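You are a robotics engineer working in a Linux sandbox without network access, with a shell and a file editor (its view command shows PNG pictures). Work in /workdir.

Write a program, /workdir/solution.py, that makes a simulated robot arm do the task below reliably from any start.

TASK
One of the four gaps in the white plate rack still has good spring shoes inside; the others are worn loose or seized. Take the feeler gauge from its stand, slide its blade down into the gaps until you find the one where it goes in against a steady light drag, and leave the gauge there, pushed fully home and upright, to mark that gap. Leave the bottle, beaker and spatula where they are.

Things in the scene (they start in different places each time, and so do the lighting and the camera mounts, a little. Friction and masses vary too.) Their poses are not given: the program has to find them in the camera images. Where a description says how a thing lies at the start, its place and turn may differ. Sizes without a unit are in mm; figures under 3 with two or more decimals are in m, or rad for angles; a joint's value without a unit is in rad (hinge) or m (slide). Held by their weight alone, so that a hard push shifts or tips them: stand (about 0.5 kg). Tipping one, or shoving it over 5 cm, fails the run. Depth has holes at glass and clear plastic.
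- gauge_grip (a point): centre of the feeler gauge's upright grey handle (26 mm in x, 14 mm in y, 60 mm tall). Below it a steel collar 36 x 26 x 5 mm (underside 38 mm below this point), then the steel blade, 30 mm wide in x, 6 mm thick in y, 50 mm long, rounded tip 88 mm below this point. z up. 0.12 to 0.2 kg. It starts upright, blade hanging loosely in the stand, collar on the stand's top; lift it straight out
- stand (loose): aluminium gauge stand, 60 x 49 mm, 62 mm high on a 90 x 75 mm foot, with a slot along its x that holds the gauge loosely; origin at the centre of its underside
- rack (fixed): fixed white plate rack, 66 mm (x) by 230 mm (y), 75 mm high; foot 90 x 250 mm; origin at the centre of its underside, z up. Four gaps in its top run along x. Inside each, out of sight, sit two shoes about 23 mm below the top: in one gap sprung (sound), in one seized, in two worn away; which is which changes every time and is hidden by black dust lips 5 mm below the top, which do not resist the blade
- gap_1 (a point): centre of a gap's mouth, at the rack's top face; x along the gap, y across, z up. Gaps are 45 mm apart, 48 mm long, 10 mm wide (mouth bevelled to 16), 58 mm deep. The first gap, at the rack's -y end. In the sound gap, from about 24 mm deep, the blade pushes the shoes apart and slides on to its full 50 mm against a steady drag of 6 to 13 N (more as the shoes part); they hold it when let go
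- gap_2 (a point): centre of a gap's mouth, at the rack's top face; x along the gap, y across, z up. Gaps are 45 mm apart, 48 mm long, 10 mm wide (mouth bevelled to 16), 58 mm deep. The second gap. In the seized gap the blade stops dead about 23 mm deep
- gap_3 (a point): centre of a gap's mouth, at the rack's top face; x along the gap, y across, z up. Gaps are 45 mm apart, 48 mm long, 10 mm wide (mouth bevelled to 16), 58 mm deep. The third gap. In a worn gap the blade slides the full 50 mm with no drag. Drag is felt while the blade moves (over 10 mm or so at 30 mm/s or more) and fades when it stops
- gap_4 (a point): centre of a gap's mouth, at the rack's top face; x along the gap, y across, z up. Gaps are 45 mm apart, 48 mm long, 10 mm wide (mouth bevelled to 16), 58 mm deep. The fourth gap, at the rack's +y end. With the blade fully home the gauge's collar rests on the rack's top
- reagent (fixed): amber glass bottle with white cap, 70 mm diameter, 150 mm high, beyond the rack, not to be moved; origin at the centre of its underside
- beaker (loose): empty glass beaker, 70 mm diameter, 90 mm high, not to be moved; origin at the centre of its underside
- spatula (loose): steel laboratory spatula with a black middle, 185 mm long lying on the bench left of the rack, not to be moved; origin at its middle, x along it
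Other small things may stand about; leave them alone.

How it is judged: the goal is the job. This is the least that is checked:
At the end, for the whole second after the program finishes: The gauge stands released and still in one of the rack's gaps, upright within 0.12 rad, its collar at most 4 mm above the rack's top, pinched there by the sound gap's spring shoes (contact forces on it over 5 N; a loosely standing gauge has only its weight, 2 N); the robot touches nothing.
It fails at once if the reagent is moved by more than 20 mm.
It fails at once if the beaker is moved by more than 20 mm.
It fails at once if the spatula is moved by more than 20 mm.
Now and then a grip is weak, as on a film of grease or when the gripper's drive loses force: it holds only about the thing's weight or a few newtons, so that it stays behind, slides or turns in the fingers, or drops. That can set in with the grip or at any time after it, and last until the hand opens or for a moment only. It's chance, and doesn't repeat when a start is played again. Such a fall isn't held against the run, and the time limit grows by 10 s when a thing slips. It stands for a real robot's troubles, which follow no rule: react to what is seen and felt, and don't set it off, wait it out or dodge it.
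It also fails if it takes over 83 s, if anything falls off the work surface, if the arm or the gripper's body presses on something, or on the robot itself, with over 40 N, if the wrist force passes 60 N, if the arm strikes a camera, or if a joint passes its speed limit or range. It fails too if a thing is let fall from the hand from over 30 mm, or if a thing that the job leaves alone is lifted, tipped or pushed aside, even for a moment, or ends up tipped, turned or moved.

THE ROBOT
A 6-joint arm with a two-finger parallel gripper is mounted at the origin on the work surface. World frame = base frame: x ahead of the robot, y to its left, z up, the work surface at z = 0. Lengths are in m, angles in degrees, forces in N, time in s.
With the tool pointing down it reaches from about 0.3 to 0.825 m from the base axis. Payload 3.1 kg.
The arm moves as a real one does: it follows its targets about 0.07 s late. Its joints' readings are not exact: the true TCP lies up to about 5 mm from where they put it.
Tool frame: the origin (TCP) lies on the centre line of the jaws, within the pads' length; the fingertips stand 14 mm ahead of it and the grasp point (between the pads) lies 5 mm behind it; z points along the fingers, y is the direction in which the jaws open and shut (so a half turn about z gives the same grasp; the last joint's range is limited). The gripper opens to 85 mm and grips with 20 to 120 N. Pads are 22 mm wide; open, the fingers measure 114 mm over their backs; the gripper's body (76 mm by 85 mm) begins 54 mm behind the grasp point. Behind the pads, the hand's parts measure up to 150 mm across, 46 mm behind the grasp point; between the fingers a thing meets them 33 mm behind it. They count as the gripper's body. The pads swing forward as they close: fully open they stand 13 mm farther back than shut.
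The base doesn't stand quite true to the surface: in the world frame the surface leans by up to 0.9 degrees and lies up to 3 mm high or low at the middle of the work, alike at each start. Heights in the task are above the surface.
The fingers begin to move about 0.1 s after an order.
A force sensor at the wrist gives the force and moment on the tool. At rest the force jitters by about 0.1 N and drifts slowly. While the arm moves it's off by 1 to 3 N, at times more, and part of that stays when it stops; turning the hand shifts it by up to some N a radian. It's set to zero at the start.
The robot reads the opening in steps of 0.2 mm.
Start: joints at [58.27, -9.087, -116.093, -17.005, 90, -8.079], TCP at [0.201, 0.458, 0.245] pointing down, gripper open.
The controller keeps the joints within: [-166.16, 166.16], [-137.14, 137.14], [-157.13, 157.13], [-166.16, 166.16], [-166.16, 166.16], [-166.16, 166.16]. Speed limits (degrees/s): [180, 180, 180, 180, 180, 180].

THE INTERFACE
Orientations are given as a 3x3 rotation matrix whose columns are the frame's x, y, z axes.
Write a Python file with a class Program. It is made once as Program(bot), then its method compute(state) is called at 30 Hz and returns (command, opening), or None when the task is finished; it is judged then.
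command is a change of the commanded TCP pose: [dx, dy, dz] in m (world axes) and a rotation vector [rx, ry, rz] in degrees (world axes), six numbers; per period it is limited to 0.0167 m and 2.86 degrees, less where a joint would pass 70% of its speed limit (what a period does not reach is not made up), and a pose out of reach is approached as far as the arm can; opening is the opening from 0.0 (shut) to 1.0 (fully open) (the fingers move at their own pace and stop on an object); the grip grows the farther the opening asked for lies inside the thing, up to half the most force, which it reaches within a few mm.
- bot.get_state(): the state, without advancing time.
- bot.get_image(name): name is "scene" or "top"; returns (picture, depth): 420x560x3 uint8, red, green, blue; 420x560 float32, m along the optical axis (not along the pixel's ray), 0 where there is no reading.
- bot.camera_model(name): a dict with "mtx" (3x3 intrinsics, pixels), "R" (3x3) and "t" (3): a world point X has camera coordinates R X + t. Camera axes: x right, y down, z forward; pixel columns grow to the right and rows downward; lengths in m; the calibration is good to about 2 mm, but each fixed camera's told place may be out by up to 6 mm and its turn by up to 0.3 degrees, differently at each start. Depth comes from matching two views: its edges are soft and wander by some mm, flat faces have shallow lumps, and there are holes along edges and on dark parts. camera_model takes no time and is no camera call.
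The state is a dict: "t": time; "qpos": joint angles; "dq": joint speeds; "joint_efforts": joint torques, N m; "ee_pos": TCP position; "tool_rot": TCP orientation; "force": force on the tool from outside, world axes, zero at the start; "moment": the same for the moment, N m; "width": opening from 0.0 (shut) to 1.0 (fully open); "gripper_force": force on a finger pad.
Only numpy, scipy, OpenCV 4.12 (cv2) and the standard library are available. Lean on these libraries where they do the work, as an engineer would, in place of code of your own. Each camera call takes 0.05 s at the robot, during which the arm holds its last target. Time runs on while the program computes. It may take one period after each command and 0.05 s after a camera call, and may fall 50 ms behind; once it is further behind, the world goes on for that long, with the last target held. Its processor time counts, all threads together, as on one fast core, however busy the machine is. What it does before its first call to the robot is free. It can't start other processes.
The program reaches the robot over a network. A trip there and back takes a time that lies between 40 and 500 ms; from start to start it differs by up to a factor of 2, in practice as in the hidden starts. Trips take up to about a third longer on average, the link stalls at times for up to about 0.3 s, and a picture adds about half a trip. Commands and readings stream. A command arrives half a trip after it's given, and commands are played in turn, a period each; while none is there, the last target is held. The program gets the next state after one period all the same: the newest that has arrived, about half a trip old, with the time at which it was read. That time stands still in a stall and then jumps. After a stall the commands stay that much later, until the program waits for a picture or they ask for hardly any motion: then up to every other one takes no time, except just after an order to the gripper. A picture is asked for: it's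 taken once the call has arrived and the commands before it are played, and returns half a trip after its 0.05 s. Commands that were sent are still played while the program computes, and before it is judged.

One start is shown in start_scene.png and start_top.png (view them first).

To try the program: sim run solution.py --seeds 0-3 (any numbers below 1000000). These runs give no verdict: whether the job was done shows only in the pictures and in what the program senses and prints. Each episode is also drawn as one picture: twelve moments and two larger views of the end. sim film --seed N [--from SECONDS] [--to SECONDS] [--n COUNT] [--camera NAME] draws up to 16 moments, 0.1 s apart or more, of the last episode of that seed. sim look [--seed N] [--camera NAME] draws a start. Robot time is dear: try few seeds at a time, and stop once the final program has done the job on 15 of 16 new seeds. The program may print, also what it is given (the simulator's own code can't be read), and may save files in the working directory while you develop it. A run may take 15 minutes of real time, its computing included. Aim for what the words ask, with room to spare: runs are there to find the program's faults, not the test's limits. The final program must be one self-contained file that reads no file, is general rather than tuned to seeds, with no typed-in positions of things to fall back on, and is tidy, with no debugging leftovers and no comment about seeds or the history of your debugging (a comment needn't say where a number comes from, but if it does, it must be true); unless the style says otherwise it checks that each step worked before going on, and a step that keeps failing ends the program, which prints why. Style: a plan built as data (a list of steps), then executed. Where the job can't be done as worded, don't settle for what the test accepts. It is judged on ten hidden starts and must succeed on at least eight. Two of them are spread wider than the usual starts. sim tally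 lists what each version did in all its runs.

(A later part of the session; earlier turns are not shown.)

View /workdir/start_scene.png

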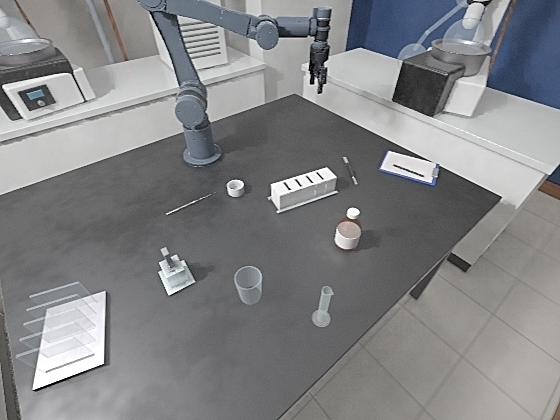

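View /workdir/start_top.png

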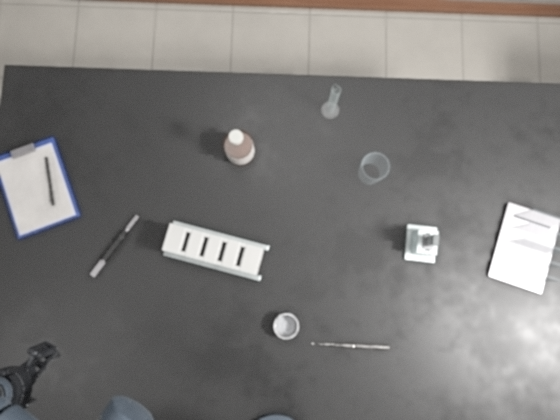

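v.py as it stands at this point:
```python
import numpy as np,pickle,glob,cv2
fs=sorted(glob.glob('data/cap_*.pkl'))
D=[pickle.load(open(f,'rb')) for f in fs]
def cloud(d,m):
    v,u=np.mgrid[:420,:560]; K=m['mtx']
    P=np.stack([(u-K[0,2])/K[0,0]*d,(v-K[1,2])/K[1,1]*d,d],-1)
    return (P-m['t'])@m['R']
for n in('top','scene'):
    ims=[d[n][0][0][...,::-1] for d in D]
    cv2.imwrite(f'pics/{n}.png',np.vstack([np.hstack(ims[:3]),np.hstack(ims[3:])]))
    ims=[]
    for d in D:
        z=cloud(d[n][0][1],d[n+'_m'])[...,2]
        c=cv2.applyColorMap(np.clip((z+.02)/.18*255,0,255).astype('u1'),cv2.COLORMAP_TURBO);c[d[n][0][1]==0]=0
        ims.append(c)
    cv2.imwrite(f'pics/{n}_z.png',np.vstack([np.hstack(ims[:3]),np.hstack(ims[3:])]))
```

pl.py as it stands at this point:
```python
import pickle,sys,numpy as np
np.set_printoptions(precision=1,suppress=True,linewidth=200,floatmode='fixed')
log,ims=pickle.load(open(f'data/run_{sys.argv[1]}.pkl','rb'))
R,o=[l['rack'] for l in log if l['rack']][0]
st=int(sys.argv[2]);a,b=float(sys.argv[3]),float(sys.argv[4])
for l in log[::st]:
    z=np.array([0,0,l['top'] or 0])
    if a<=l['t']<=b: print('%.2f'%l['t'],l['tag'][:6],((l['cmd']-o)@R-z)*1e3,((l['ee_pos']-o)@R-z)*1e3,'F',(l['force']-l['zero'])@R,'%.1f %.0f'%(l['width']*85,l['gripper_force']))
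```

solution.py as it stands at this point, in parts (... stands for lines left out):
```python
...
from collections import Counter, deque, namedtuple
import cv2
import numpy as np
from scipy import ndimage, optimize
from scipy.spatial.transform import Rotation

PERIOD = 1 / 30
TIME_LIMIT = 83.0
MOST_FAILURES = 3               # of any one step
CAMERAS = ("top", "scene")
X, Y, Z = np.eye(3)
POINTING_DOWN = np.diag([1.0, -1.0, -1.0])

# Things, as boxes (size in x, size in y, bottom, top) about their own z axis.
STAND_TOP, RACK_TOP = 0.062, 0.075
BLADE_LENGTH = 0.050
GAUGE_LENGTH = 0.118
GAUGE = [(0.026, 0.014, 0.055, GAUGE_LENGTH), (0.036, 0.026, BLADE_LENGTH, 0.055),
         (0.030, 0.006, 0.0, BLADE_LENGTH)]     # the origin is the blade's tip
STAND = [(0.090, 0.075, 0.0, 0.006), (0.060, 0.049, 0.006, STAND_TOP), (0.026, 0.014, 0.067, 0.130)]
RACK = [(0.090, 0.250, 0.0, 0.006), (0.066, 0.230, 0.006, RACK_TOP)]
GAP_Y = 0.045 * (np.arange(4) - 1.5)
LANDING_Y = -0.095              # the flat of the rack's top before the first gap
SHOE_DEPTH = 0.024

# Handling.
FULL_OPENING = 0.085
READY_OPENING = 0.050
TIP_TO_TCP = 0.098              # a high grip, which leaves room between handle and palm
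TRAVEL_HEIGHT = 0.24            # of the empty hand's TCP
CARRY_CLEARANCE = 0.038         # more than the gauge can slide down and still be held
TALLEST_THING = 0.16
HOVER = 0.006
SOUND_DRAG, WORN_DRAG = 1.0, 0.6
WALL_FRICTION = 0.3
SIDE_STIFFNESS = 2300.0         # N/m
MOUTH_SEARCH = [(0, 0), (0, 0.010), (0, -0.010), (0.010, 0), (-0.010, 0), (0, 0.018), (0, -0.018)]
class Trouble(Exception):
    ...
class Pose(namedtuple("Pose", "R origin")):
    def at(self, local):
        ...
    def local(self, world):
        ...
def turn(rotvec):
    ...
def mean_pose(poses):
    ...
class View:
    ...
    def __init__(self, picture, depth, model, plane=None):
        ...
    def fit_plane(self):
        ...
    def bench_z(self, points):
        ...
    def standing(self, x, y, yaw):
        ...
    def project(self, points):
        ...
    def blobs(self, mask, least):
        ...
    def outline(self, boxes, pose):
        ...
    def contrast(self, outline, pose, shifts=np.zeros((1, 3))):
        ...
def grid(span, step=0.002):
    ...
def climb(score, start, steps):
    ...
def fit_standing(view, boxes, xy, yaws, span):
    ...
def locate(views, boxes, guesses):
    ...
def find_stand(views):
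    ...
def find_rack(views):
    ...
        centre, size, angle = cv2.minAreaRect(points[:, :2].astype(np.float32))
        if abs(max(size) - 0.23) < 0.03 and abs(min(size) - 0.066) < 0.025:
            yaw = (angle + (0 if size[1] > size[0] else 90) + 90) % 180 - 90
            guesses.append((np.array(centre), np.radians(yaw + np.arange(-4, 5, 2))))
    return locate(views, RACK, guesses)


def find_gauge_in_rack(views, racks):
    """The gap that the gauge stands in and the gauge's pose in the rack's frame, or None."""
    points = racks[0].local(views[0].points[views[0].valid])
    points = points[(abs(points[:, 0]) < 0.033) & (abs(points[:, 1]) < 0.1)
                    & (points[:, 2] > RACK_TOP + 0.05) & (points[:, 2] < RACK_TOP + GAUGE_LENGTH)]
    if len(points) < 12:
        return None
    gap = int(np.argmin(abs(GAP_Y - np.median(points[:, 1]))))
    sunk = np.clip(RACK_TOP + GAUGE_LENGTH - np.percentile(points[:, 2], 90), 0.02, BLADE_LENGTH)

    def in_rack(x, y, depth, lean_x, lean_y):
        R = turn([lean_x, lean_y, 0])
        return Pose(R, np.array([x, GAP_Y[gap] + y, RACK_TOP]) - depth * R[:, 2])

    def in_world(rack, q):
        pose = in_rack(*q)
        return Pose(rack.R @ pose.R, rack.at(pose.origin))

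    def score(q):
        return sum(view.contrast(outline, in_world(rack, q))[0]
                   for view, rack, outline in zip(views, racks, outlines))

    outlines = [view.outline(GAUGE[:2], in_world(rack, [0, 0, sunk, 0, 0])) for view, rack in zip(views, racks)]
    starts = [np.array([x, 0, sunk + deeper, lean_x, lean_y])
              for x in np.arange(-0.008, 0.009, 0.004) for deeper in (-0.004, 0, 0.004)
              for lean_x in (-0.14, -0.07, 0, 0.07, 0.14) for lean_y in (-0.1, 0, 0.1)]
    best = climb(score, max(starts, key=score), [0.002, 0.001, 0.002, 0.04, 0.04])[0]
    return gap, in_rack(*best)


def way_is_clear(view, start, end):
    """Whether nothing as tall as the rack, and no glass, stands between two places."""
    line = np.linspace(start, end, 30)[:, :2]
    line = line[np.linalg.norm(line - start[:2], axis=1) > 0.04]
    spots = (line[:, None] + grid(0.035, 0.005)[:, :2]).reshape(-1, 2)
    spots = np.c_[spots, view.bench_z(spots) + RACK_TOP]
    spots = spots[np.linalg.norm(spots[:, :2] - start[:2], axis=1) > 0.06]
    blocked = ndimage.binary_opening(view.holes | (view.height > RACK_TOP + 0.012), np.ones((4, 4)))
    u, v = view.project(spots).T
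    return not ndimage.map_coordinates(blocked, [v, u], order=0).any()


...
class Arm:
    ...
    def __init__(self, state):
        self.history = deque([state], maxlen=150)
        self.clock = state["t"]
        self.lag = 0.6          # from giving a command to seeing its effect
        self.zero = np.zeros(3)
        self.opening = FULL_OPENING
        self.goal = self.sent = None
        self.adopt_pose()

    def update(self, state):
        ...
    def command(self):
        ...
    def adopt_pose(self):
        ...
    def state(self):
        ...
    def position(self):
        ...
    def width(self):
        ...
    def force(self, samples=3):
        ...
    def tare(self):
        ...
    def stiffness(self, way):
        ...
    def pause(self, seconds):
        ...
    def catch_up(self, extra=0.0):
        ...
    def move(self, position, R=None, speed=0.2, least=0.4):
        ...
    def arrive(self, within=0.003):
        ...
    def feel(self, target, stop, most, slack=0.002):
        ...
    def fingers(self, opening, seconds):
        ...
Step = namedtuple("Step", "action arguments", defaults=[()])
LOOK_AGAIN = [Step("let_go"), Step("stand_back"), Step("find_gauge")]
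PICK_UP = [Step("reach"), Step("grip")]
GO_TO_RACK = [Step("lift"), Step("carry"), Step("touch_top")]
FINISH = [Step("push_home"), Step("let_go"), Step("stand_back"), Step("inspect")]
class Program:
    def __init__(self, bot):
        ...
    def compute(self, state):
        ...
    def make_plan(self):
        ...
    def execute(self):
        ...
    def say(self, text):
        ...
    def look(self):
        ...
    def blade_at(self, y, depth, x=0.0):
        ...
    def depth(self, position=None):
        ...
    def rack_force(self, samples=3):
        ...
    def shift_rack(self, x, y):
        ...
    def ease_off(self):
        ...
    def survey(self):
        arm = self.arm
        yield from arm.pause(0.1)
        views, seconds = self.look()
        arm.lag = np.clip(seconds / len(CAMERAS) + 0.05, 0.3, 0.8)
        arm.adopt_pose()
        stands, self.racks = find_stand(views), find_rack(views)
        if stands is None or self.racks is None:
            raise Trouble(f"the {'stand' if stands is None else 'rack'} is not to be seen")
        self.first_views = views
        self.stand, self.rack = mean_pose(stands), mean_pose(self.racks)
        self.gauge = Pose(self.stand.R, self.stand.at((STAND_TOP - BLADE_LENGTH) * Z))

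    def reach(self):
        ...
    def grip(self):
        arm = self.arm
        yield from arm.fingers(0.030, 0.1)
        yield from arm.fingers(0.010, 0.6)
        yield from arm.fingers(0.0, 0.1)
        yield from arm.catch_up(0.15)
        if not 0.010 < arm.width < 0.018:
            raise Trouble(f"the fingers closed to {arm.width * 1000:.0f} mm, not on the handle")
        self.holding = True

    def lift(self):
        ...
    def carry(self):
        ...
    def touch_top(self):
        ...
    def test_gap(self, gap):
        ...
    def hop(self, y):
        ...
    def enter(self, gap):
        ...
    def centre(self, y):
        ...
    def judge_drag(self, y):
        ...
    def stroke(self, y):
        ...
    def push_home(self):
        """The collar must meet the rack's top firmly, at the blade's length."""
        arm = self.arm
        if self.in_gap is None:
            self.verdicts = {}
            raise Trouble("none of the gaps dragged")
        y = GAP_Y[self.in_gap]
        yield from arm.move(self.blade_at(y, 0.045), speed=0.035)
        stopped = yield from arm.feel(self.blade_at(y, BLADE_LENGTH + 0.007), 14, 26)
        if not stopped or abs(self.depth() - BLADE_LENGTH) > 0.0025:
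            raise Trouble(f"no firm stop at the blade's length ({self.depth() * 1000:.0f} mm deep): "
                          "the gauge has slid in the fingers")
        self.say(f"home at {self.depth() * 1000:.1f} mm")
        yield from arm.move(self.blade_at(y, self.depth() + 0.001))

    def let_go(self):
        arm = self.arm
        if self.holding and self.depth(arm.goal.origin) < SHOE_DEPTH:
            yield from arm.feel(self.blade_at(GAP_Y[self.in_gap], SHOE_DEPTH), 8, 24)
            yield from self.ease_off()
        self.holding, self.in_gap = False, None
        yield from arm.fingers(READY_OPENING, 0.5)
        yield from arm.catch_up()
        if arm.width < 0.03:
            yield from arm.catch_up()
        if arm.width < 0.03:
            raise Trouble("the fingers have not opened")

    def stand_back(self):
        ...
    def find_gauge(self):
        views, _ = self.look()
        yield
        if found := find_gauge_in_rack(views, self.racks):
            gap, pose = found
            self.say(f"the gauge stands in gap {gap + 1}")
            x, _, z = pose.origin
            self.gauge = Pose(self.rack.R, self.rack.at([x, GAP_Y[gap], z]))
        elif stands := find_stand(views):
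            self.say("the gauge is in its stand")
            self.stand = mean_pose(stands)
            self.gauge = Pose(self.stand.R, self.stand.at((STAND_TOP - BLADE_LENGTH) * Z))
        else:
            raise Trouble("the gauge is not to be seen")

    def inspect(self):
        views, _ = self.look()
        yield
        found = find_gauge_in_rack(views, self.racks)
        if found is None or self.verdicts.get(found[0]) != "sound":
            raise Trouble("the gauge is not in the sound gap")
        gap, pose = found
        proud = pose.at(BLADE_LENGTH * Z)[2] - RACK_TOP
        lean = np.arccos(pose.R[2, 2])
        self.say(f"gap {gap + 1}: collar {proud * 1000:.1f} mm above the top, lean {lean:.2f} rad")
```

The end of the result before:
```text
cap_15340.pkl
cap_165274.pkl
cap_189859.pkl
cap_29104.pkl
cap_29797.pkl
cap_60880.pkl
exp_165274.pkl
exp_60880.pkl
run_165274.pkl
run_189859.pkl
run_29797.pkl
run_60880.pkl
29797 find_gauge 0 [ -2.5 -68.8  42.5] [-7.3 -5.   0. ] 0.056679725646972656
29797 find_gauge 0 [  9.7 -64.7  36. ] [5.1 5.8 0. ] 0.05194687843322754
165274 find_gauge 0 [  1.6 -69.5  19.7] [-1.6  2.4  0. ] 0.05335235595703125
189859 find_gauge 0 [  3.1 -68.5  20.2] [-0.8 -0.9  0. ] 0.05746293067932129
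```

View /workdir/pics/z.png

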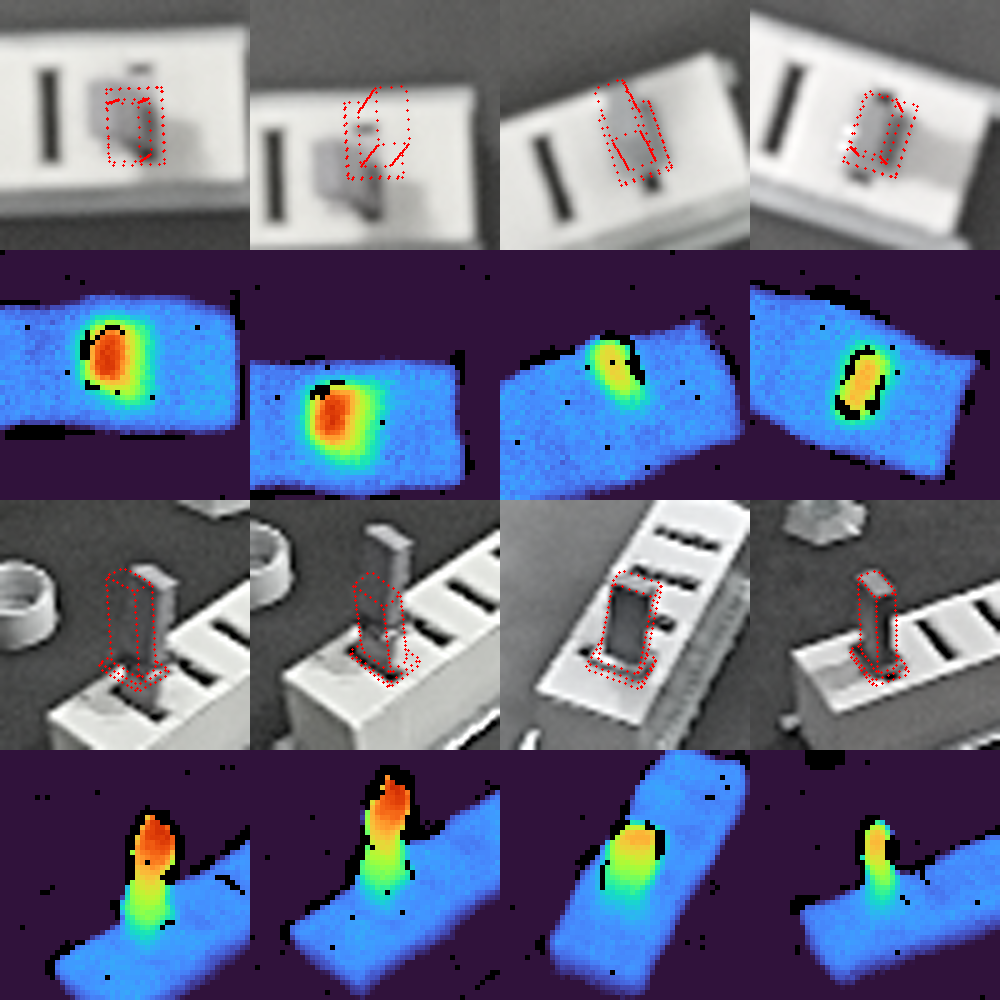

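```bash
cd /workdir; cat > t5.py <<'E'
from v import D
import pickle
from solution import *
np.set_printoptions(precision=1,suppress=True,linewidth=200)
def ht(v,fr,c):
    p=fr.local(v.points[v.valid]);p=p[(np.hypot(*(p[:,:2]-c).T)<.035)&(p[:,2]>.1)&(p[:,2]<.2)]
    z=np.sort(p[:,2]);top=np.median(z[-20:]);q=p[p[:,2]>top-.012]
    return np.r_[(q[:,:2].mean(0)-c),top]*1e3,len(q)
for d in D:
    V=[View(*d[n][0],d[n+'_m']) for n in CAMERAS];s=find_stand(V)
    print([ht(v,f,np.zeros(2)) for v,f in zip(V,s)])
for k in (29797,165274,189859):
    log,ims=pickle.load(open(f'data/run_{k}.pkl','rb'))
    V0=[View(*i[2:]) for i in ims[:2]];racks=find_rack(V0)
    for j in range(2,len(ims),2):
        V=[View(*i[2:],v.plane) for i,v in zip(ims[j:j+2],V0)]
        print(k,[ht(v,f,np.array([0,GAP_Y[0]])) for v,f in zip(V,racks)])
E
python3 t5.py
```

```text
[(array([  1.2,  -0.1, 121.5]), 51), (array([  6.5,  -0. , 125.3]), 53)]
[(array([  2.1,   3.1, 124.4]), 51), (array([  7.4,  -5. , 123.7]), 31)]
[(array([ -0.1,   0.4, 125.4]), 52), (array([  5.5,  -2.6, 124.2]), 45)]
[(array([ -1.7,   2.5, 122.7]), 36), (array([  4.7,  -1.5, 123.7]), 37)]
[(array([ -2.9,   3.3, 125.1]), 42), (array([  5. ,  -1.9, 125.8]), 63)]
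[(array([ -0.6,   0.1, 121. ]), 47), (array([  5.7,  -0.9, 125.5]), 50)]
29797 [(array([ -0.7,  19.8, 160.1]), 42), (array([  5.7,  19.8, 160.8]), 41)]
29797 [(array([  0.4,  19.5, 159.3]), 39), (array([  6.2,  19.7, 159.3]), 38)]
29797 [(array([ -0.9,  18.2, 157.6]), 40), (array([  3.2,  21.9, 159.5]), 40)]
165274 [(array([  6.4,   3.9, 128.9]), 39), (array([  7.9,  -1.7, 136.8]), 35)]
189859 [(array([ -4.3,   4.9, 136. ]), 43), (array([  3.9,  -1.3, 133.1]), 25)]
```

```bash
cd /workdir; python3 - <<'E'
import re
s=open('solution.py').read()
a=s.index('def find_gauge_in_rack');b=s.index('def way_is_clear')
s=s[:a]+'''def find_gauge_in_rack(views, racks):
    """The gap that the gauge stands in and how deep its blade is, or None."""
    tops = []
    for view, rack in zip(views, racks):
        points = rack.local(view.points[view.valid])
        points = points[(abs(points[:, 0]) < 0.033) & (abs(points[:, 1]) < 0.1)
                        & (points[:, 2] > RACK_TOP + 0.04) & (points[:, 2] < RACK_TOP + GAUGE_LENGTH)]
        if len(points) >= 20:
            tops.append(np.median(points[np.argsort(points[:, 2])[-20:]], axis=0))
    if not tops:
        return None
    _, y, z = np.mean(tops, axis=0)
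    depth = RACK_TOP + GAUGE_LENGTH - (z + HANDLE_BLUR)
    return int(np.argmin(abs(GAP_Y - y))), min(depth, BLADE_LENGTH)


'''+s[b:]
s=s.replace('''SHOE_DEPTH = 0.024
''','''SHOE_DEPTH = 0.024
HANDLE_BLUR = 0.007             # soft depth edges show the handle's small top this much too low
''')
s=s.replace('''POINTING_DOWN = np.diag([1.0, -1.0, -1.0])
''','''POINTING_DOWN = np.diag([1.0, -1.0, -1.0])
START_TCP = np.array([0.201, 0.458, 0.245])     # as commanded; the first readings lie some mm off it
''')
s=s.replace('''        self.goal = self.sent = None
        self.adopt_pose()
''','''        R, position = np.array(state["tool_rot"]), np.array(state["ee_pos"])
        if np.linalg.norm(position - START_TCP) < 0.012:
            R, position = turn(np.arctan2(R[1, 0], R[0, 0]) * Z) @ POINTING_DOWN, START_TCP
        self.goal = self.sent = Pose(R, position)
''')
s=s.replace('''        yield from arm.pause(0.1)
        views, seconds = self.look()
''','''        views, seconds = self.look()
        yield
''').replace('''        arm.adopt_pose()
        stands''','''        stands''')
s=s.replace('READY_OPENING = 0.050','READY_OPENING = 0.066')
s=s.replace('arm.fingers(0.030, 0.1)','arm.fingers(0.030, 0.3)')
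a=s.index('            gap, pose = found\n            self.say(f"the gauge stands');b=s.index('        elif stands :=')
s=s[:a]+'''            gap, depth = found
            self.say(f"the gauge stands in gap {gap + 1}, {depth * 1000:.0f} mm deep")
            self.gauge = Pose(self.rack.R, self.rack.at([0, GAP_Y[gap], RACK_TOP - depth]))
'''+s[b:]
a=s.index('        gap, pose = found\n        proud')
s=s[:a]+'''        gap, depth = found
        if depth < BLADE_LENGTH - 0.009:
            raise Trouble(f"the gauge stands only {depth * 1000:.0f} mm deep")
        self.say(f"done: the gauge marks gap {gap + 1} (seen {depth * 1000:.0f} mm deep)")
'''
s=s.replace('''        yield from arm.move(self.blade_at(y, self.depth() + 0.001))
''','''        # The grip fades under a light load, which lets the collar settle flat.
        yield from arm.move(self.blade_at(y, self.depth() + 12 / arm.stiffness(Z)), least=0.2)
        self.holding = False
        yield from arm.fingers(0.016, 0.5)
''')
s=s.replace('''        yield from arm.fingers(READY_OPENING, 0.5)
''','''        yield from arm.fingers(READY_OPENING, 0.4)
''')
open('solution.py','w').write(s)
E
cat solution.py dev_tail.py inj0.py > dev.py; sim run dev.py --seeds 2-3
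```

```text
seed 2: ran (42.88 s, 0.19 s of it while the program computed)
  peaks (forces smoothed over 0.04 s; joint_speed as a share of its limit): {'wrist_N': 26.15, 'joint_speed': 0.37}
  printed:
    [ 26.1 s] drag -0.1 N, side force 0.3 N
    [ 26.1 s] gap 1 is worn
    [ 34.1 s] drag 3.4 N, side force 0.5 N
    [ 34.1 s] gap 2 is sound
    [ 36.3 s] home at 50.1 mm
    [ 41.2 s] done: the gauge marks gap 2 (seen 50 mm deep)
    key 189859 lag 0.55 shift [-0.  -0.9  0. ] top -0.5 | survey 0.0, reach 1.0, grip 6.0, lift 7.7, carry 9.1, touch_top 11.1, hop 16.3, enter 17.9, centre 19.8, judge_drag 24.7, hop 26.9, enter 28.9, judge_drag 32.7, push_home 34.1, let_go 37.0, stand_back 38.1, inspect 39.9
seed 3: ran (41.44 s, 0.24 s of it while the program computed)
  peaks (forces smoothed over 0.04 s; joint_speed as a share of its limit): {'wrist_N': 27.49, 'joint_speed': 0.38}
  printed:
    [ 21.6 s] gap 1 is seized
    [ 27.8 s] drag 0.3 N, side force 0.4 N
    [ 27.8 s] gap 2 is worn
    [ 34.0 s] drag 3.9 N, side force 1.1 N
    [ 34.0 s] gap 3 is sound
    [ 35.7 s] home at 49.3 mm
    [ 39.9 s] done: the gauge marks gap 3 (seen 50 mm deep)
    key 29797 lag 0.39 shift [-0.   3.7  0. ] top 1.0 | survey 0.0, reach 0.8, grip 5.9, lift 7.5, carry 8.8, touch_top 10.7, hop 14.6, enter 15.8, centre 17.0, hop 22.4, enter 23.8, judge_drag 26.5, hop 28.6, enter 30.0, judge_drag 32.7, push_home 34.0, let_go 36.4, stand_back 37.2, inspect 38.8
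seed 2 drawn, picture: /workdir/pics/film_14_2.png
seed 3 drawn, picture: /workdir/pics/film_14_3.png
2 run
```

View /workdir/pics/film_14_2.png

```bash
cd /workdir; python3 pl.py 189859 6 6.5 39; sim run dev.py --seeds 10-15
```

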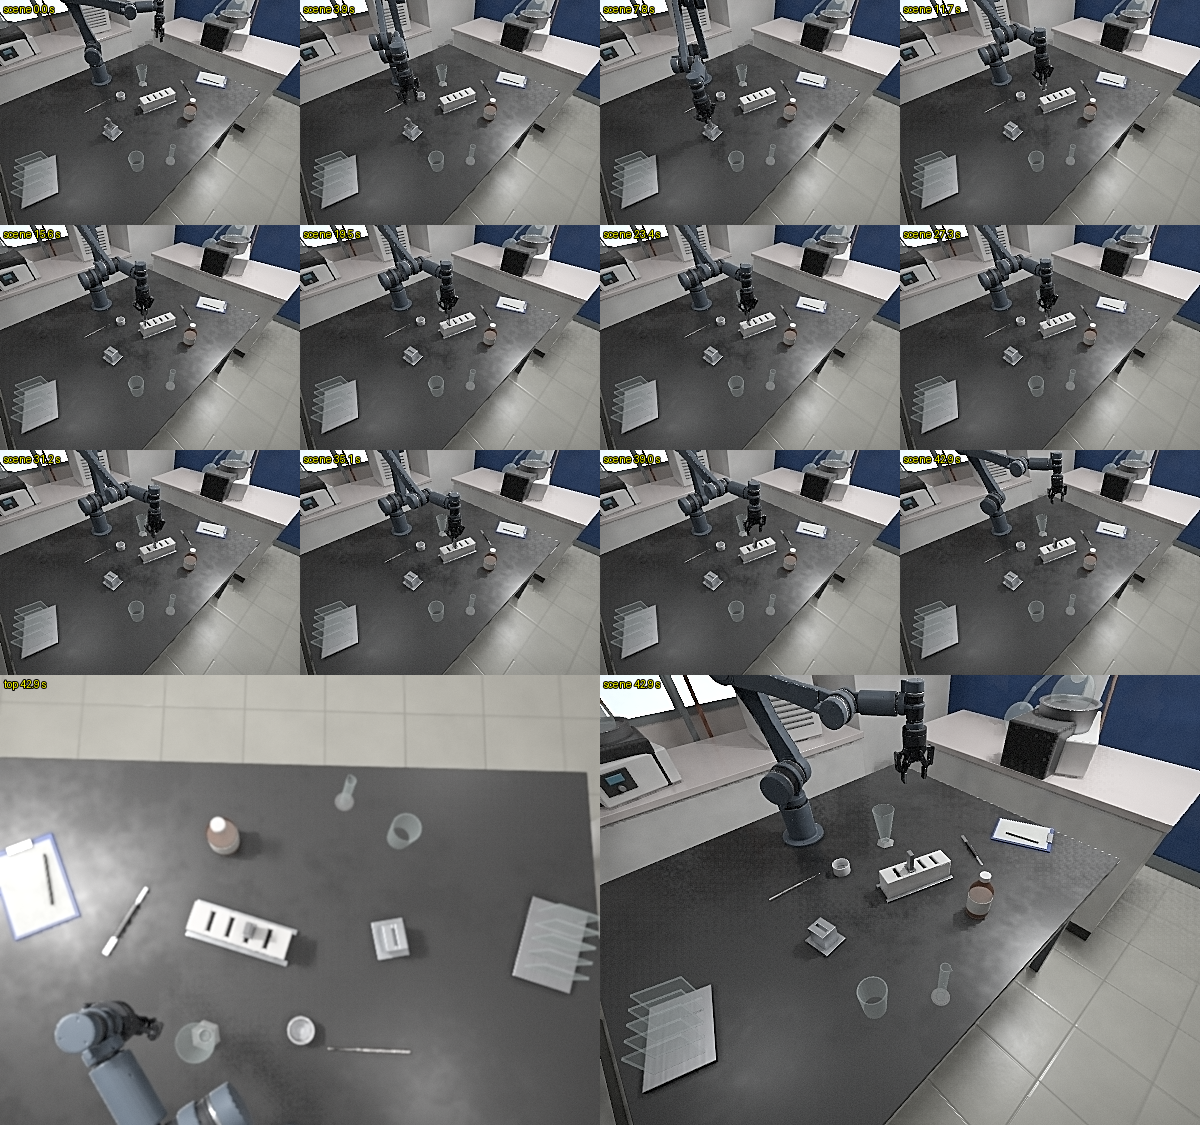

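```text
6.62 grip [  93.9 -346.7  110.0] [  93.5 -346.8  110.3] F [-0.1  0.1 -1.2] 43.0 0
6.82 grip [  93.9 -346.7  110.0] [  93.5 -346.8  110.3] F [ 0.1  0.4 -1.1] 26.9 0
7.01 grip [  93.9 -346.7  110.0] [  93.5 -346.8  110.2] F [-0.0  0.4 -1.1] 20.2 0
7.21 grip [  93.9 -346.7  110.0] [  93.5 -346.8  110.3] F [ 0.1  1.0 -1.0] 13.7 14
7.36 grip [  93.9 -346.7  110.0] [  93.6 -346.8  110.4] F [-0.0  0.5  0.1] 13.1 59
7.51 grip [  93.9 -346.7  110.0] [  93.6 -346.8  110.4] F [ 0.1  0.5 -0.1] 13.1 59
7.80 lift [  93.9 -346.7  115.3] [  93.6 -346.8  110.4] F [0.0 0.4 0.1] 13.1 59
8.02 lift [  93.9 -346.7  133.9] [  93.6 -346.8  110.4] F [-0.0  0.4  0.1] 13.1 59
8.22 lift [  93.9 -346.7  160.5] [  92.7 -346.6  110.4] F [ 0.1 -0.3  0.1] 13.1 59
8.43 lift [  93.9 -346.7  187.1] [  90.5 -346.0  122.0] F [ 0.9 -0.6 -3.4] 13.1 58
8.58 lift [  93.9 -346.7  205.7] [  91.4 -346.2  142.6] F [ 0.4 -0.1 -4.4] 13.1 58
8.76 lift [  93.9 -346.7  211.0] [  91.6 -346.5  166.9] F [ 0.5  0.7 -3.5] 13.1 58
9.02 lift [  93.9 -346.7  211.0] [  92.0 -346.3  197.4] F [-1.0 -0.1 -2.8] 13.1 58
9.22 carry [  91.6 -340.5  211.0] [  93.1 -346.5  209.6] F [ 0.2  0.3 -3.3] 13.1 58
9.43 carry [  80.2 -309.8  211.0] [  93.1 -346.6  210.5] F [-0.2  0.4 -2.9] 13.1 58
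9.61 carry [  61.5 -259.7  211.0] [  93.3 -346.0  211.3] F [-0.1 -1.0 -3.9] 13.1 58
9.80 carry [  39.6 -201.2  211.0] [  90.8 -334.2  214.9] F [ 0.7 -1.0 -3.3] 13.1 58
10.01 carry [  19.4 -146.9  211.0] [  78.9 -298.4  214.9] F [-1.0  0.7 -1.5] 13.1 59
10.14 carry [   5.1 -108.7  211.0] [  66.7 -268.0  215.2] F [-0.2  0.6 -3.5] 13.1 59
10.35 carry [ -0.0 -95.0 211.0] [  44.4 -207.5  215.7] F [ 0.1 -0.1 -3.3] 13.1 59
10.61 carry [ -0.0 -95.0 211.0] [  18.1 -136.7  215.9] F [ 0.3  0.1 -3.8] 13.1 59
10.82 carry [ -0.0 -95.0 211.0] [  3.2 -97.1 215.9] F [-0.3 -0.6 -2.7] 13.1 59
11.03 carry [ -0.0 -95.0 211.0] [ -0.4 -90.5 214.5] F [-0.5  0.0 -2.7] 13.1 59
11.19 touch_ [ -0.0 -95.0  36.0] [ -0.8 -92.0  40.3] F [ 0.1 -0.1  0.1] 13.1 59
11.39 touch_ [ -0.0 -95.0  33.1] [ -0.5 -94.0  39.7] F [-0.1 -0.4 -0.2] 13.1 59
11.59 touch_ [ -0.0 -95.0  31.0] [ -0.6 -94.9  39.1] F [ 0.2  0.2 -0.1] 13.1 59
11.81 touch_ [ -0.0 -95.0  28.0] [ -1.1 -95.3  34.6] F [ 0.5 -0.1  0.5] 13.1 59
12.03 touch_ [ -0.0 -95.0  25.1] [ -0.8 -95.2  31.5] F [ 0.1 -0.0 -0.4] 13.1 59
12.20 touch_ [ -0.0 -95.0  22.1] [ -0.5 -95.1  29.7] F [ 0.4 -0.2 -0.1] 13.1 59
12.33 touch_ [ -0.0 -95.0  19.6] [ -0.5 -95.3  27.7] F [ 0.4  0.0 -0.1] 13.1 59
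12.58 touch_ [  0.0 -95.0  16.6] [ -0.4 -95.2  24.0] F [ 0.1 -0.2 -0.4] 13.1 59
12.78 touch_ [ -0.0 -95.0  13.7] [ -0.4 -95.2  21.2] F [ 0.3  0.5 -0.2] 13.1 59
13.02 touch_ [ -0.0 -95.0  10.7] [ -0.4 -95.1  18.1] F [ 0.0  0.1 -0.1] 13.1 59
13.20 touch_ [ -0.0 -95.0   7.8] [ -0.4 -95.1  15.4] F [ 0.2 -0.1 -0.3] 13.1 59
13.43 touch_ [ -0.0 -95.0   6.0] [ -0.4 -95.1  12.1] F [ 0.0 -0.2 -0.1] 13.1 59
13.62 touch_ [ -0.0 -95.0   4.8] [ -0.4 -95.1   9.3] F [ 0.3 -0.3  0.1] 13.1 59
13.82 touch_ [ -0.0 -95.0   2.9] [ -0.3 -95.6   6.4] F [ 0.3 -0.1 -0.5] 13.1 59
14.02 touch_ [ -0.0 -95.0   1.0] [ -0.1 -95.8   5.6] F [ 0.0 -0.4 -0.4] 13.1 59
14.22 touch_ [ -0.0 -95.0  -0.8] [ -0.2 -95.8   3.6] F [ 0.0 -0.0 -0.4] 13.1 59
14.42 touch_ [ -0.0 -95.0  -2.7] [ -0.3 -95.8   2.2] F [ 0.2  0.1 -0.4] 13.1 59
14.55 touch_ [ -0.0 -95.0  -3.6] [ -0.1 -95.8   1.5] F [-0.2  0.1 -0.4] 13.1 59
14.78 touch_ [ -0.0 -95.0  -5.4] [  0.0 -95.7  -0.4] F [-0.1  0.2  1.1] 13.1 59
15.02 touch_ [  0.0 -95.0  -5.6] [  1.1 -95.5  -0.5] F [-2.0 -0.4  9.2] 13.1 60
15.22 touch_ [ -0.0 -95.0  -4.4] [  1.8 -95.3  -0.0] F [-2.8 -0.5 14.0] 13.1 61
15.42 touch_ [  0.0 -95.0   3.2] [  2.6 -95.1  -0.1] F [-3.3 -0.7 17.5] 13.1 61
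15.54 touch_ [ -0.0 -95.0   6.0] [  2.6 -95.1  -0.1] F [-3.5 -0.7 17.5] 13.1 61
15.80 touch_ [ -0.0 -95.0   6.0] [  1.6 -95.3  -0.1] F [ 2.8  1.6 13.9] 13.1 61
16.02 touch_ [ -0.0 -95.0   6.0] [ -2.5 -96.4   0.2] F [ 0.2 -0.2  0.1] 13.1 59
16.13 touch_ [ -0.0 -95.0   6.0] [ -2.2 -96.0   1.7] F [-0.4  0.1 -0.5] 13.1 59
16.43 hop [ -0.0 -90.0   6.0] [ -0.8 -95.3   5.4] F [ 0.2  0.1 -0.4] 13.1 59
16.62 hop [ -0.0 -84.0   6.0] [ -0.6 -95.2   6.0] F [-0.1  0.1 -0.5] 13.1 59
16.72 hop [ -0.0 -78.5   6.0] [ -0.5 -95.1   6.2] F [ 0.1  0.0 -0.4] 13.1 59
17.02 hop [ -0.0 -76.0   6.0] [  0.5 -89.7   8.3] F [ 0.7  0.3 -0.4] 13.1 59
17.19 hop [ -0.0 -70.0   6.0] [ -0.3 -84.4   7.0] F [-0.3 -0.4 -0.3] 13.1 59
17.42 hop [ -0.0 -67.5   6.0] [ -0.7 -78.9   6.2] F [ 0.0  0.0 -0.3] 13.1 59
17.62 hop [ -0.0 -67.5   6.0] [ -0.8 -74.3   5.9] F [ 0.4 -0.3  0.4] 13.1 59
17.71 hop [ -0.0 -67.5   6.0] [ -0.9 -71.5   5.8] F [ 0.3 -0.6 -0.6] 13.1 59
17.99 enter [  0.0 -67.5   3.8] [ -0.5 -67.6   6.2] F [-0.3  0.1  0.2] 13.1 59
18.21 enter [ -0.0 -67.5   1.6] [ -0.5 -67.6   6.3] F [-0.1  0.2  0.1] 13.1 59
18.41 enter [ -0.0 -67.5  -0.0] [  0.5 -67.3   6.1] F [-0.2  0.4  0.2] 13.1 59
18.57 enter [  0.0 -67.5  -0.4] [  1.6 -67.0   5.7] F [-0.3  0.6 -0.2] 13.1 59
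18.82 enter [ -0.0 -67.5  -2.3] [  0.3 -67.3   1.4] F [ 0.0  0.8 -0.2] 13.1 59
18.97 enter [ -0.0 -67.5  -4.5] [ -0.1 -67.3   0.7] F [-0.2  0.8  0.0] 13.1 59
19.22 enter [ -0.0 -67.5  -6.5] [ -0.4 -67.4  -1.0] F [-0.1  0.2  0.1] 13.1 59
19.43 enter [  0.0 -67.5  -7.9] [ -0.3 -67.3  -1.8] F [-0.0  0.2  0.1] 13.1 59
19.51 enter [  0.0 -67.5  -9.1] [ -0.5 -67.4  -3.1] F [ 0.0  0.1 -0.3] 13.1 59
19.82 centre [ -0.0 -67.5 -12.0] [ -0.5 -67.3  -6.4] F [-0.1  0.3  0.3] 13.1 59
19.95 centre [  0.0 -66.5 -14.0] [ -0.6 -67.3  -7.5] F [ 0.0  0.5 -0.2] 13.1 59
20.17 centre [  0.0 -64.4 -14.0] [ -0.5 -67.3  -8.9] F [-0.2  0.1  0.2] 13.1 59
20.42 centre [  0.0 -62.4 -14.0] [ -0.8 -67.4 -13.6] F [-0.5  0.1 -0.2] 13.1 59
20.57 centre [  0.0 -61.6 -14.0] [ -0.6 -67.3 -14.5] F [-0.3  0.1 -0.5] 13.1 59
20.77 centre [  0.0 -60.4 -14.0] [ -1.4 -66.0 -15.6] F [ 0.3 -1.7  0.6] 13.1 59
21.02 centre [ -0.0 -67.5 -14.0] [ -1.6 -64.9 -16.4] F [-1.5 -7.6  1.4] 13.1 59
21.23 centre [ -0.0 -69.7 -14.0] [ -1.5 -64.5 -16.5] F [-2.1 -9.8  1.7] 13.1 59
21.42 centre [  0.0 -70.7 -14.0] [ -1.0 -65.2 -16.6] F [-1.0 -4.6 -0.6] 13.1 59
21.61 centre [ -0.0 -72.2 -14.0] [  0.1 -66.5 -14.1] F [-0.4  0.2  0.1] 13.1 59
21.81 centre [  0.0 -74.2 -14.0] [ -0.3 -69.1 -13.8] F [-0.1  0.1 -0.1] 13.1 59
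22.02 centre [  0.0 -76.3 -14.0] [ -0.5 -70.6 -13.6] F [0.4 0.1 0.1] 13.1 59
22.21 centre [  0.0 -76.9 -14.0] [ -0.8 -71.2 -13.5] F [0.3 2.2 0.1] 13.1 59
22.42 centre [  0.0 -76.9 -14.0] [ -2.2 -70.7 -13.5] F [-0.4  1.8  0.2] 13.1 59
22.60 centre [  0.0 -69.6 -14.0] [ -2.0 -72.0 -13.4] F [-0.9  8.9 -0.7] 13.1 59
22.82 centre [ -0.0 -68.6 -14.0] [ -2.0 -72.2 -13.4] F [-0.4 10.5 -1.1] 13.1 59
22.99 centre [ -0.0 -68.5 -20.5] [ -2.1 -72.1 -13.4] F [-0.1  8.6 -1.3] 13.1 59
23.18 centre [ -0.0 -68.5 -21.1] [ -2.8 -70.5 -14.8] F [-0.3  1.0 -0.1] 13.1 59
23.40 centre [ -0.0 -68.5 -21.5] [ -0.1 -69.5 -15.7] F [-0.5  0.8  0.1] 13.1 59
23.62 centre [ -0.0 -68.5 -23.7] [  1.8 -69.4 -18.5] F [0.1 0.6 0.3] 13.1 59
23.82 centre [ -0.0 -68.5 -25.9] [  0.8 -70.1 -20.1] F [-0.2 -0.0  0.5] 13.1 59
24.02 centre [ -0.0 -68.5 -27.5] [  0.3 -69.6 -21.6] F [-0.3  0.1  0.0] 13.1 59
24.11 centre [ -0.0 -68.5 -28.7] [ -0.0 -69.3 -22.7] F [0.1 0.6 0.4] 13.1 59
24.43 centre [ -0.0 -68.5 -31.0] [ -0.4 -68.8 -26.1] F [-0.3  0.1  0.2] 13.1 59
24.61 centre [ -0.0 -68.5 -32.0] [ -0.4 -68.7 -27.7] F [0.0 0.2 0.0] 13.1 59
24.77 judge_ [ -0.0 -68.5 -39.9] [ -0.3 -68.7 -28.7] F [-0.1  0.3  0.2] 13.1 59
24.98 judge_ [ -0.0 -68.5 -44.0] [ -0.4 -68.7 -31.2] F [-0.1  0.4  0.3] 13.1 59
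25.23 judge_ [ -0.0 -68.5 -41.0] [ -0.0 -68.6 -32.9] F [0.0 0.5 0.8] 13.1 59
25.36 judge_ [ -0.0 -68.5 -31.0] [ -0.6 -68.7 -40.3] F [-0.8 -0.3 -0.3] 13.1 59
25.51 judge_ [ -0.0 -68.5 -28.0] [ -0.6 -69.1 -44.1] F [-0.5  0.1  0.4] 13.1 59
25.77 judge_ [ -0.0 -68.5 -28.0] [ -3.0 -70.2 -42.4] F [-0.2  0.3 -0.7] 13.1 59
25.93 judge_ [ -0.0 -68.5 -28.0] [ -1.3 -69.3 -31.7] F [0.4 0.3 0.1] 13.1 59
26.23 judge_ [ -0.0 -68.5 -21.0] [ -0.8 -68.7 -28.3] F [-0.3  0.3  0.0] 13.1 59
26.37 judge_ [ -0.0 -68.5  -5.7] [ -0.6 -68.7 -28.0] F [-0.2  0.2 -0.3] 13.1 59
26.51 judge_ [ -0.0 -68.4   5.2] [ -0.7 -68.7 -27.6] F [-0.2  0.1 -0.5] 13.1 59
26.82 judge_ [ -0.0 -68.4   6.0] [ -1.3 -68.9 -21.0] F [-0.7 -0.0 -0.5] 13.1 59
26.93 hop [ -0.0 -62.4   6.0] [ -0.3 -68.7 -11.0] F [-0.9 -0.0 -0.7] 13.1 59
27.22 hop [ -0.0 -56.4   6.0] [ -0.3 -68.3   6.2] F [ 0.2  0.5 -0.2] 13.1 59
27.36 hop [ -0.0 -51.7   6.0] [ -0.6 -68.2   6.5] F [-0.6  0.3 -0.9] 13.1 59
27.57 hop [ -0.0 -46.3   6.0] [ -0.3 -62.8   8.4] F [ 0.1 -0.3 -0.4] 13.1 59
27.77 hop [ -0.0 -40.4   6.0] [ -0.6 -56.9   6.9] F [-0.1  0.2 -0.2] 13.1 59
28.00 hop [ -0.0 -34.8   6.0] [ -0.8 -51.3   6.1] F [ 0.2  0.1 -0.1] 13.1 59
28.22 hop [ -0.0 -29.0   6.0] [ -0.8 -45.3   5.9] F [ 0.2 -0.3  0.3] 13.1 59
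28.36 hop [ -0.0 -24.5   6.0] [ -0.9 -41.1   5.8] F [-0.0  0.1  0.6] 13.1 59
28.61 hop [ -0.0 -23.4   6.0] [ -0.6 -34.0   6.2] F [ 0.2  0.3 -0.3] 13.1 59
28.82 hop [ -0.0 -23.4   6.0] [ -0.5 -27.8   6.2] F [0.2 0.4 0.4] 13.1 59
28.99 enter [ -0.0 -23.4   3.7] [ -0.6 -23.5   6.3] F [-0.2  0.5  0.4] 13.1 59
29.22 enter [ -0.0 -23.4   1.4] [ -0.6 -23.3   6.3] F [-0.2 -0.3 -0.1] 13.1 59
29.42 enter [ -0.0 -23.4  -0.3] [  0.2 -22.9   6.0] F [-0.4 -0.2 -0.2] 13.1 59
29.61 enter [ -0.0 -23.4  -0.8] [  1.3 -22.5   5.5] F [-0.5 -0.2 -0.0] 13.1 59
29.82 enter [ -0.0 -23.4  -2.2] [  0.3 -22.8   1.9] F [-0.5 -0.0 -0.7] 13.1 59
30.02 enter [ -0.0 -23.4  -4.5] [ -0.2 -23.2   0.2] F [-0.6 -0.5  0.0] 13.1 59
30.22 enter [ -0.0 -23.4  -6.8] [ -0.3 -23.3  -0.7] F [-0.6  0.2  0.1] 13.1 59
30.42 enter [ -0.0 -23.4  -9.0] [ -0.5 -23.4  -3.3] F [-0.3  0.2 -0.1] 13.1 59
30.58 enter [ -0.0 -23.4 -10.4] [ -0.5 -23.4  -5.2] F [ 0.1 -0.1 -0.2] 13.1 59
30.63 enter [ -0.0 -23.4 -20.6] [ -0.5 -23.4  -5.8] F [-0.7 -0.2  0.0] 13.1 59
30.98 enter [ -0.0 -23.4 -21.0] [ -0.6 -23.4  -9.3] F [-0.4 -0.4 -0.0] 13.1 59
31.20 enter [ -0.0 -23.4 -21.0] [ -0.3 -23.3  -9.3] F [ 0.1 -0.3  0.2] 13.1 59
31.41 enter [ -0.0 -23.4 -21.8] [ -0.8 -23.5 -18.6] F [-0.4 -0.8  0.2] 13.1 59
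31.60 enter [ -0.0 -23.4 -24.1] [ -0.7 -23.3 -21.0] F [-0.2 -0.1 -0.1] 13.1 59
31.82 enter [ -0.0 -23.4 -26.4] [ -0.7 -23.3 -21.0] F [-0.1  0.1  0.2] 13.1 59
31.99 enter [ -0.0 -23.4 -28.3] [ -0.5 -23.2 -22.3] F [-0.4  0.0 -0.5] 13.1 59
32.19 enter [ -0.0 -23.4 -30.6] [ -0.5 -23.4 -24.7] F [-0.6  0.0  1.0] 13.1 60
32.31 enter [ -0.0 -23.4 -31.5] [ -0.1 -23.4 -25.2] F [-2.1 -0.5  5.2] 13.1 60
32.52 enter [ -0.0 -23.4 -32.0] [  0.1 -23.3 -27.1] F [-0.5 -0.1  5.1] 13.1 60
32.82 judge_ [ -0.0 -23.4 -38.0] [ -0.4 -23.7 -30.9] F [0.3 0.3 3.1] 13.1 60
33.02 judge_ [ -0.0 -23.4 -44.0] [ -0.5 -23.7 -31.8] F [0.2 0.2 2.9] 13.1 60
33.19 judge_ [ -0.0 -23.4 -42.3] [ -0.3 -23.5 -32.6] F [-0.5 -0.3  3.7] 13.1 60
33.33 judge_ [ -0.0 -23.4 -32.5] [ -0.5 -23.7 -36.3] F [-1.3  0.1  3.7] 13.1 60
33.53 judge_ [ -0.0 -23.4 -28.0] [ -0.8 -23.7 -43.9] F [-0.3  0.1  2.8] 13.1 60
33.79 judge_ [ -0.0 -23.4 -28.0] [ -2.9 -24.0 -43.7] F [ 1.8  1.2 -1.1] 13.1 59
34.02 judge_ [ -0.0 -23.4 -28.0] [ -3.0 -23.6 -32.6] F [-2.2 -0.3 -2.8] 13.1 59
34.21 push_h [ -0.0 -23.4 -30.8] [ -1.8 -23.4 -29.4] F [-2.6 -0.2 -2.5] 13.1 59
34.36 push_h [ -0.0 -23.4 -40.8] [ -1.1 -23.4 -28.5] F [-3.1 -0.3 -2.0] 13.1 59
34.52 push_h [ -0.0 -23.4 -45.0] [ -0.7 -23.4 -27.8] F [-2.5 -0.1 -1.6] 13.1 59
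34.82 push_h [ -0.0 -23.4 -45.0] [  3.0 -23.0 -27.7] F [-2.5 -1.2  3.4] 13.1 60
34.95 push_h [ -0.0 -23.4 -45.0] [  3.1 -23.7 -35.3] F [0.5 0.2 3.3] 13.1 60
35.22 push_h [ -0.0 -23.4 -47.1] [  0.7 -23.8 -43.4] F [2.2 0.5 2.3] 13.1 60
35.42 push_h [ -0.0 -23.4 -49.3] [  0.1 -23.8 -44.2] F [2.2 0.3 1.6] 13.1 60
35.56 push_h [ -0.0 -23.4 -51.0] [ -0.3 -23.7 -45.1] F [1.1 0.1 2.5] 13.1 60
35.75 push_h [ -0.0 -23.4 -53.1] [ -0.6 -23.6 -47.3] F [0.5 0.1 3.1] 13.1 60
35.98 push_h [ -0.0 -23.4 -55.3] [ -0.7 -23.5 -49.8] F [-0.2 -0.0  3.1] 13.1 60
36.19 push_h [ -0.0 -23.4 -55.9] [ -0.1 -23.1 -50.1] F [-5.3 -1.5 11.7] 13.1 61
36.36 push_h [ -0.0 -23.4 -53.6] [  1.1 -23.0 -50.1] F [-5.8 -3.0 17.5] 13.1 62
36.59 push_h [ -0.0 -23.4 -52.8] [  2.8 -22.9 -50.1] F [-7.3 -5.3 26.2] 13.1 63
36.82 push_h [ -0.0 -23.4 -52.8] [  3.0 -22.9 -50.2] F [-7.4 -5.4 26.2] 13.1 63
37.02 let_go [ -0.0 -23.4 -52.8] [  2.8 -23.1 -50.1] F [ 0.9 -1.8 20.7] 13.1 63
37.18 let_go [ -0.0 -23.4 -52.8] [  2.8 -23.1 -50.1] F [ 1.2 -1.8 20.7] 13.1 63
37.41 let_go [ -0.0 -23.4 -52.8] [  2.8 -23.1 -50.1] F [ 1.0 -1.8 20.7] 13.1 62
37.58 let_go [ -0.0 -23.4 -52.8] [ -0.1 -23.3 -53.2] F [0.9 0.1 4.3] 16.0 0
37.81 let_go [ -0.0 -23.4 -52.8] [ -0.9 -23.8 -54.3] F [0.3 0.5 2.7] 43.2 0
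37.97 let_go [ -0.0 -23.4 -52.8] [ -1.3 -23.9 -54.7] F [-0.7 -0.1  1.8] 62.8 0
38.20 stand_ [  0.1 -23.5 -37.5] [ -1.2 -23.9 -53.8] F [-0.3  0.1  1.5] 66.1 0
38.41 stand_ [  0.4 -23.8   1.0] [ -1.0 -24.1 -53.4] F [-0.4 -0.2  1.6] 66.1 0
38.62 stand_ [  0.7 -24.1  43.1] [ -1.7 -24.4 -52.4] F [0.0 0.2 0.4] 66.1 0
38.77 stand_ [  0.9 -24.3  67.7] [ -1.1 -24.3 -37.7] F [-0.6  0.8 -0.2] 66.1 0
38.97 stand_ [ -9.6 -17.9  69.6] [ -0.4 -24.4   1.1] F [ 0.2 -1.2  1.1] 66.1 0
seed 10: ran (41.09 s, 0.27 s of it while the program computed)
  peaks (forces smoothed over 0.04 s; joint_speed as a share of its limit): {'wrist_N': 22.97, 'joint_speed': 0.4}
  printed:
    [ 20.5 s] gap 1 is seized
    [ 26.7 s] drag 0.0 N, side force 0.1 N
    [ 26.7 s] gap 2 is worn
    [ 33.3 s] drag 3.0 N, side force 0.9 N
    [ 33.3 s] gap 3 is sound
    [ 34.9 s] home at 50.1 mm
    [ 39.5 s] done: the gauge marks gap 3 (seen 50 mm deep)
    key 280072 lag 0.43 shift [ 0.   1.5 -0. ] top -0.6 | survey 0.0, reach 0.9, grip 5.7, lift 7.3, carry 8.6, touch_top 9.8, hop 13.9, enter 15.1, centre 16.4, hop 21.4, enter 22.9, judge_drag 25.3, hop 27.5, enter 29.4, judge_drag 32.0, push_home 33.3, let_go 35.6, stand_back 36.5, inspect 38.5
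seed 11: ran (41.47 s, 0.19 s of it while the program computed)
  peaks (forces smoothed over 0.04 s; joint_speed as a share of its limit): {'wrist_N': 29.26, 'joint_speed': 0.37}
  printed:
    [ 23.2 s] drag -0.3 N, side force 0.5 N
    [ 23.2 s] gap 1 is worn
    [ 28.1 s] gap 2 is seized
    [ 34.3 s] drag 3.2 N, side force 0.1 N
    [ 34.3 s] gap 3 is sound
    [ 35.9 s] home at 49.6 mm
    [ 40.0 s] done: the gauge marks gap 3 (seen 50 mm deep)
    key 160854 lag 0.42 shift [-0.2  3.1 -0. ] top -0.2 | survey 0.0, reach 0.8, grip 5.7, lift 7.3, carry 8.6, touch_top 10.9, hop 15.1, enter 16.2, centre 17.8, judge_drag 22.0, hop 24.0, enter 25.4, hop 28.9, enter 30.3, judge_drag 33.0, push_home 34.3, let_go 36.6, stand_back 37.4, inspect 39.1
seed 12: ran (54.95 s, 0.26 s of it while the program computed)
  peaks (forces smoothed over 0.04 s; joint_speed as a share of its limit): {'wrist_N': 30.06, 'joint_speed': 0.41}
  printed:
    [ 24.4 s] gap 1 is seized
    [ 31.5 s] drag -0.2 N, side force 0.4 N
    [ 31.5 s] gap 2 is worn
    [ 38.5 s] drag 0.6 N, side force 0.4 N
    [ 39.9 s] drag -0.1 N, side force 0.1 N
    [ 39.9 s] gap 3 is worn
    [ 46.6 s] drag 3.8 N, side force 0.1 N
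    [ 46.6 s] gap 4 is sound
    [ 48.6 s] home at 50.2 mm
    [ 53.4 s] done: the gauge marks gap 4 (seen 50 mm deep)
    key 99537 lag 0.45 shift [-0.3 -1.3 -0. ] top -6.4 | survey 0.0, reach 0.9, grip 5.8, lift 7.5, carry 9.8, touch_top 12.6, hop 17.6, enter 18.7, centre 20.1, hop 25.3, enter 27.0, judge_drag 30.2, hop 32.3, enter 34.1, judge_drag 37.1, hop 40.7, enter 42.4, judge_drag 45.3, push_home 46.6, let_go 49.3, stand_back 50.2, inspect 52.1
seed 13: ran (37.58 s, 0.22 s of it while the program computed)
  peaks (forces smoothed over 0.04 s; joint_speed as a share of its limit): {'wrist_N': 25.62, 'joint_speed': 0.47}
  printed:
    [ 23.3 s] drag 0.2 N, side force 0.2 N
    [ 23.3 s] gap 1 is worn
    [ 29.7 s] drag 3.3 N, side force 0.7 N
    [ 29.7 s] gap 2 is sound
    [ 31.4 s] home at 49.8 mm
    [ 36.0 s] done: the gauge marks gap 2 (seen 50 mm deep)
    key 93000 lag 0.46 shift [0.1 0.8 0. ] top 0.2 | survey 0.0, reach 0.9, grip 5.6, lift 7.3, carry 8.7, touch_top 10.8, hop 14.9, enter 16.0, centre 17.3, judge_drag 21.8, hop 24.1, enter 25.7, judge_drag 28.4, push_home 29.7, let_go 32.1, stand_back 33.0, inspect 35.0
seed 14: ran (44.92 s, 0.2 s of it while the program computed)
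  peaks (forces smoothed over 0.04 s; joint_speed as a share of its limit): {'wrist_N': 27.52, 'joint_speed': 0.36}
  printed:
    [ 22.8 s] drag 0.2 N, side force 0.7 N
    [ 22.8 s] gap 1 is worn
    [ 29.8 s] drag 0.1 N, side force 0.4 N
    [ 29.8 s] gap 2 is worn
    [ 36.9 s] drag 3.8 N, side force 0.4 N
    [ 36.9 s] gap 3 is sound
    [ 39.0 s] home at 49.8 mm
    [ 43.3 s] done: the gauge marks gap 3 (seen 50 mm deep)
    key 192872 lag 0.46 shift [ 0. -3.  0.] top 0.0 | survey 0.0, reach 0.9, grip 5.8, lift 7.5, carry 8.9, touch_top 10.2, hop 14.8, enter 16.0, centre 17.7, judge_drag 21.5, hop 23.6, enter 25.4, judge_drag 28.5, hop 30.6, enter 32.3, judge_drag 35.6, push_home 36.9, let_go 39.7, stand_back 40.6, inspect 42.2
seed 15: ran (28.0 s, 0.23 s of it while the program computed)
  peaks (forces smoothed over 0.04 s; joint_speed as a share of its limit): {'wrist_N': 23.22, 'joint_speed': 0.47}
  printed:
    [ 20.6 s] drag 3.0 N, side force 1.0 N
    [ 20.6 s] gap 1 is sound
    [ 22.1 s] home at 49.8 mm
    [ 26.5 s] done: the gauge marks gap 1 (seen 50 mm deep)
    key 66143 lag 0.34 shift [-0.  -0.3  0. ] top -0.2 | survey 0.0, reach 0.6, grip 5.3, lift 6.9, carry 8.2, touch_top 10.2, hop 13.7, enter 14.6, centre 15.6, judge_drag 19.3, push_home 20.6, let_go 22.8, stand_back 23.6, inspect 25.6
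seed 10 drawn, picture: /workdir/pics/film_20_10.png
seed 11 drawn, picture: /workdir/pics/film_20_11.png
seed 12 drawn, picture: /workdir/pics/film_20_12.png
seed 13 drawn, picture: /workdir/pics/film_20_13.png
seed 14 drawn, picture: /workdir/pics/film_20_14.png
seed 15 drawn, picture: /workdir/pics/film_20_15.png
6 run
```

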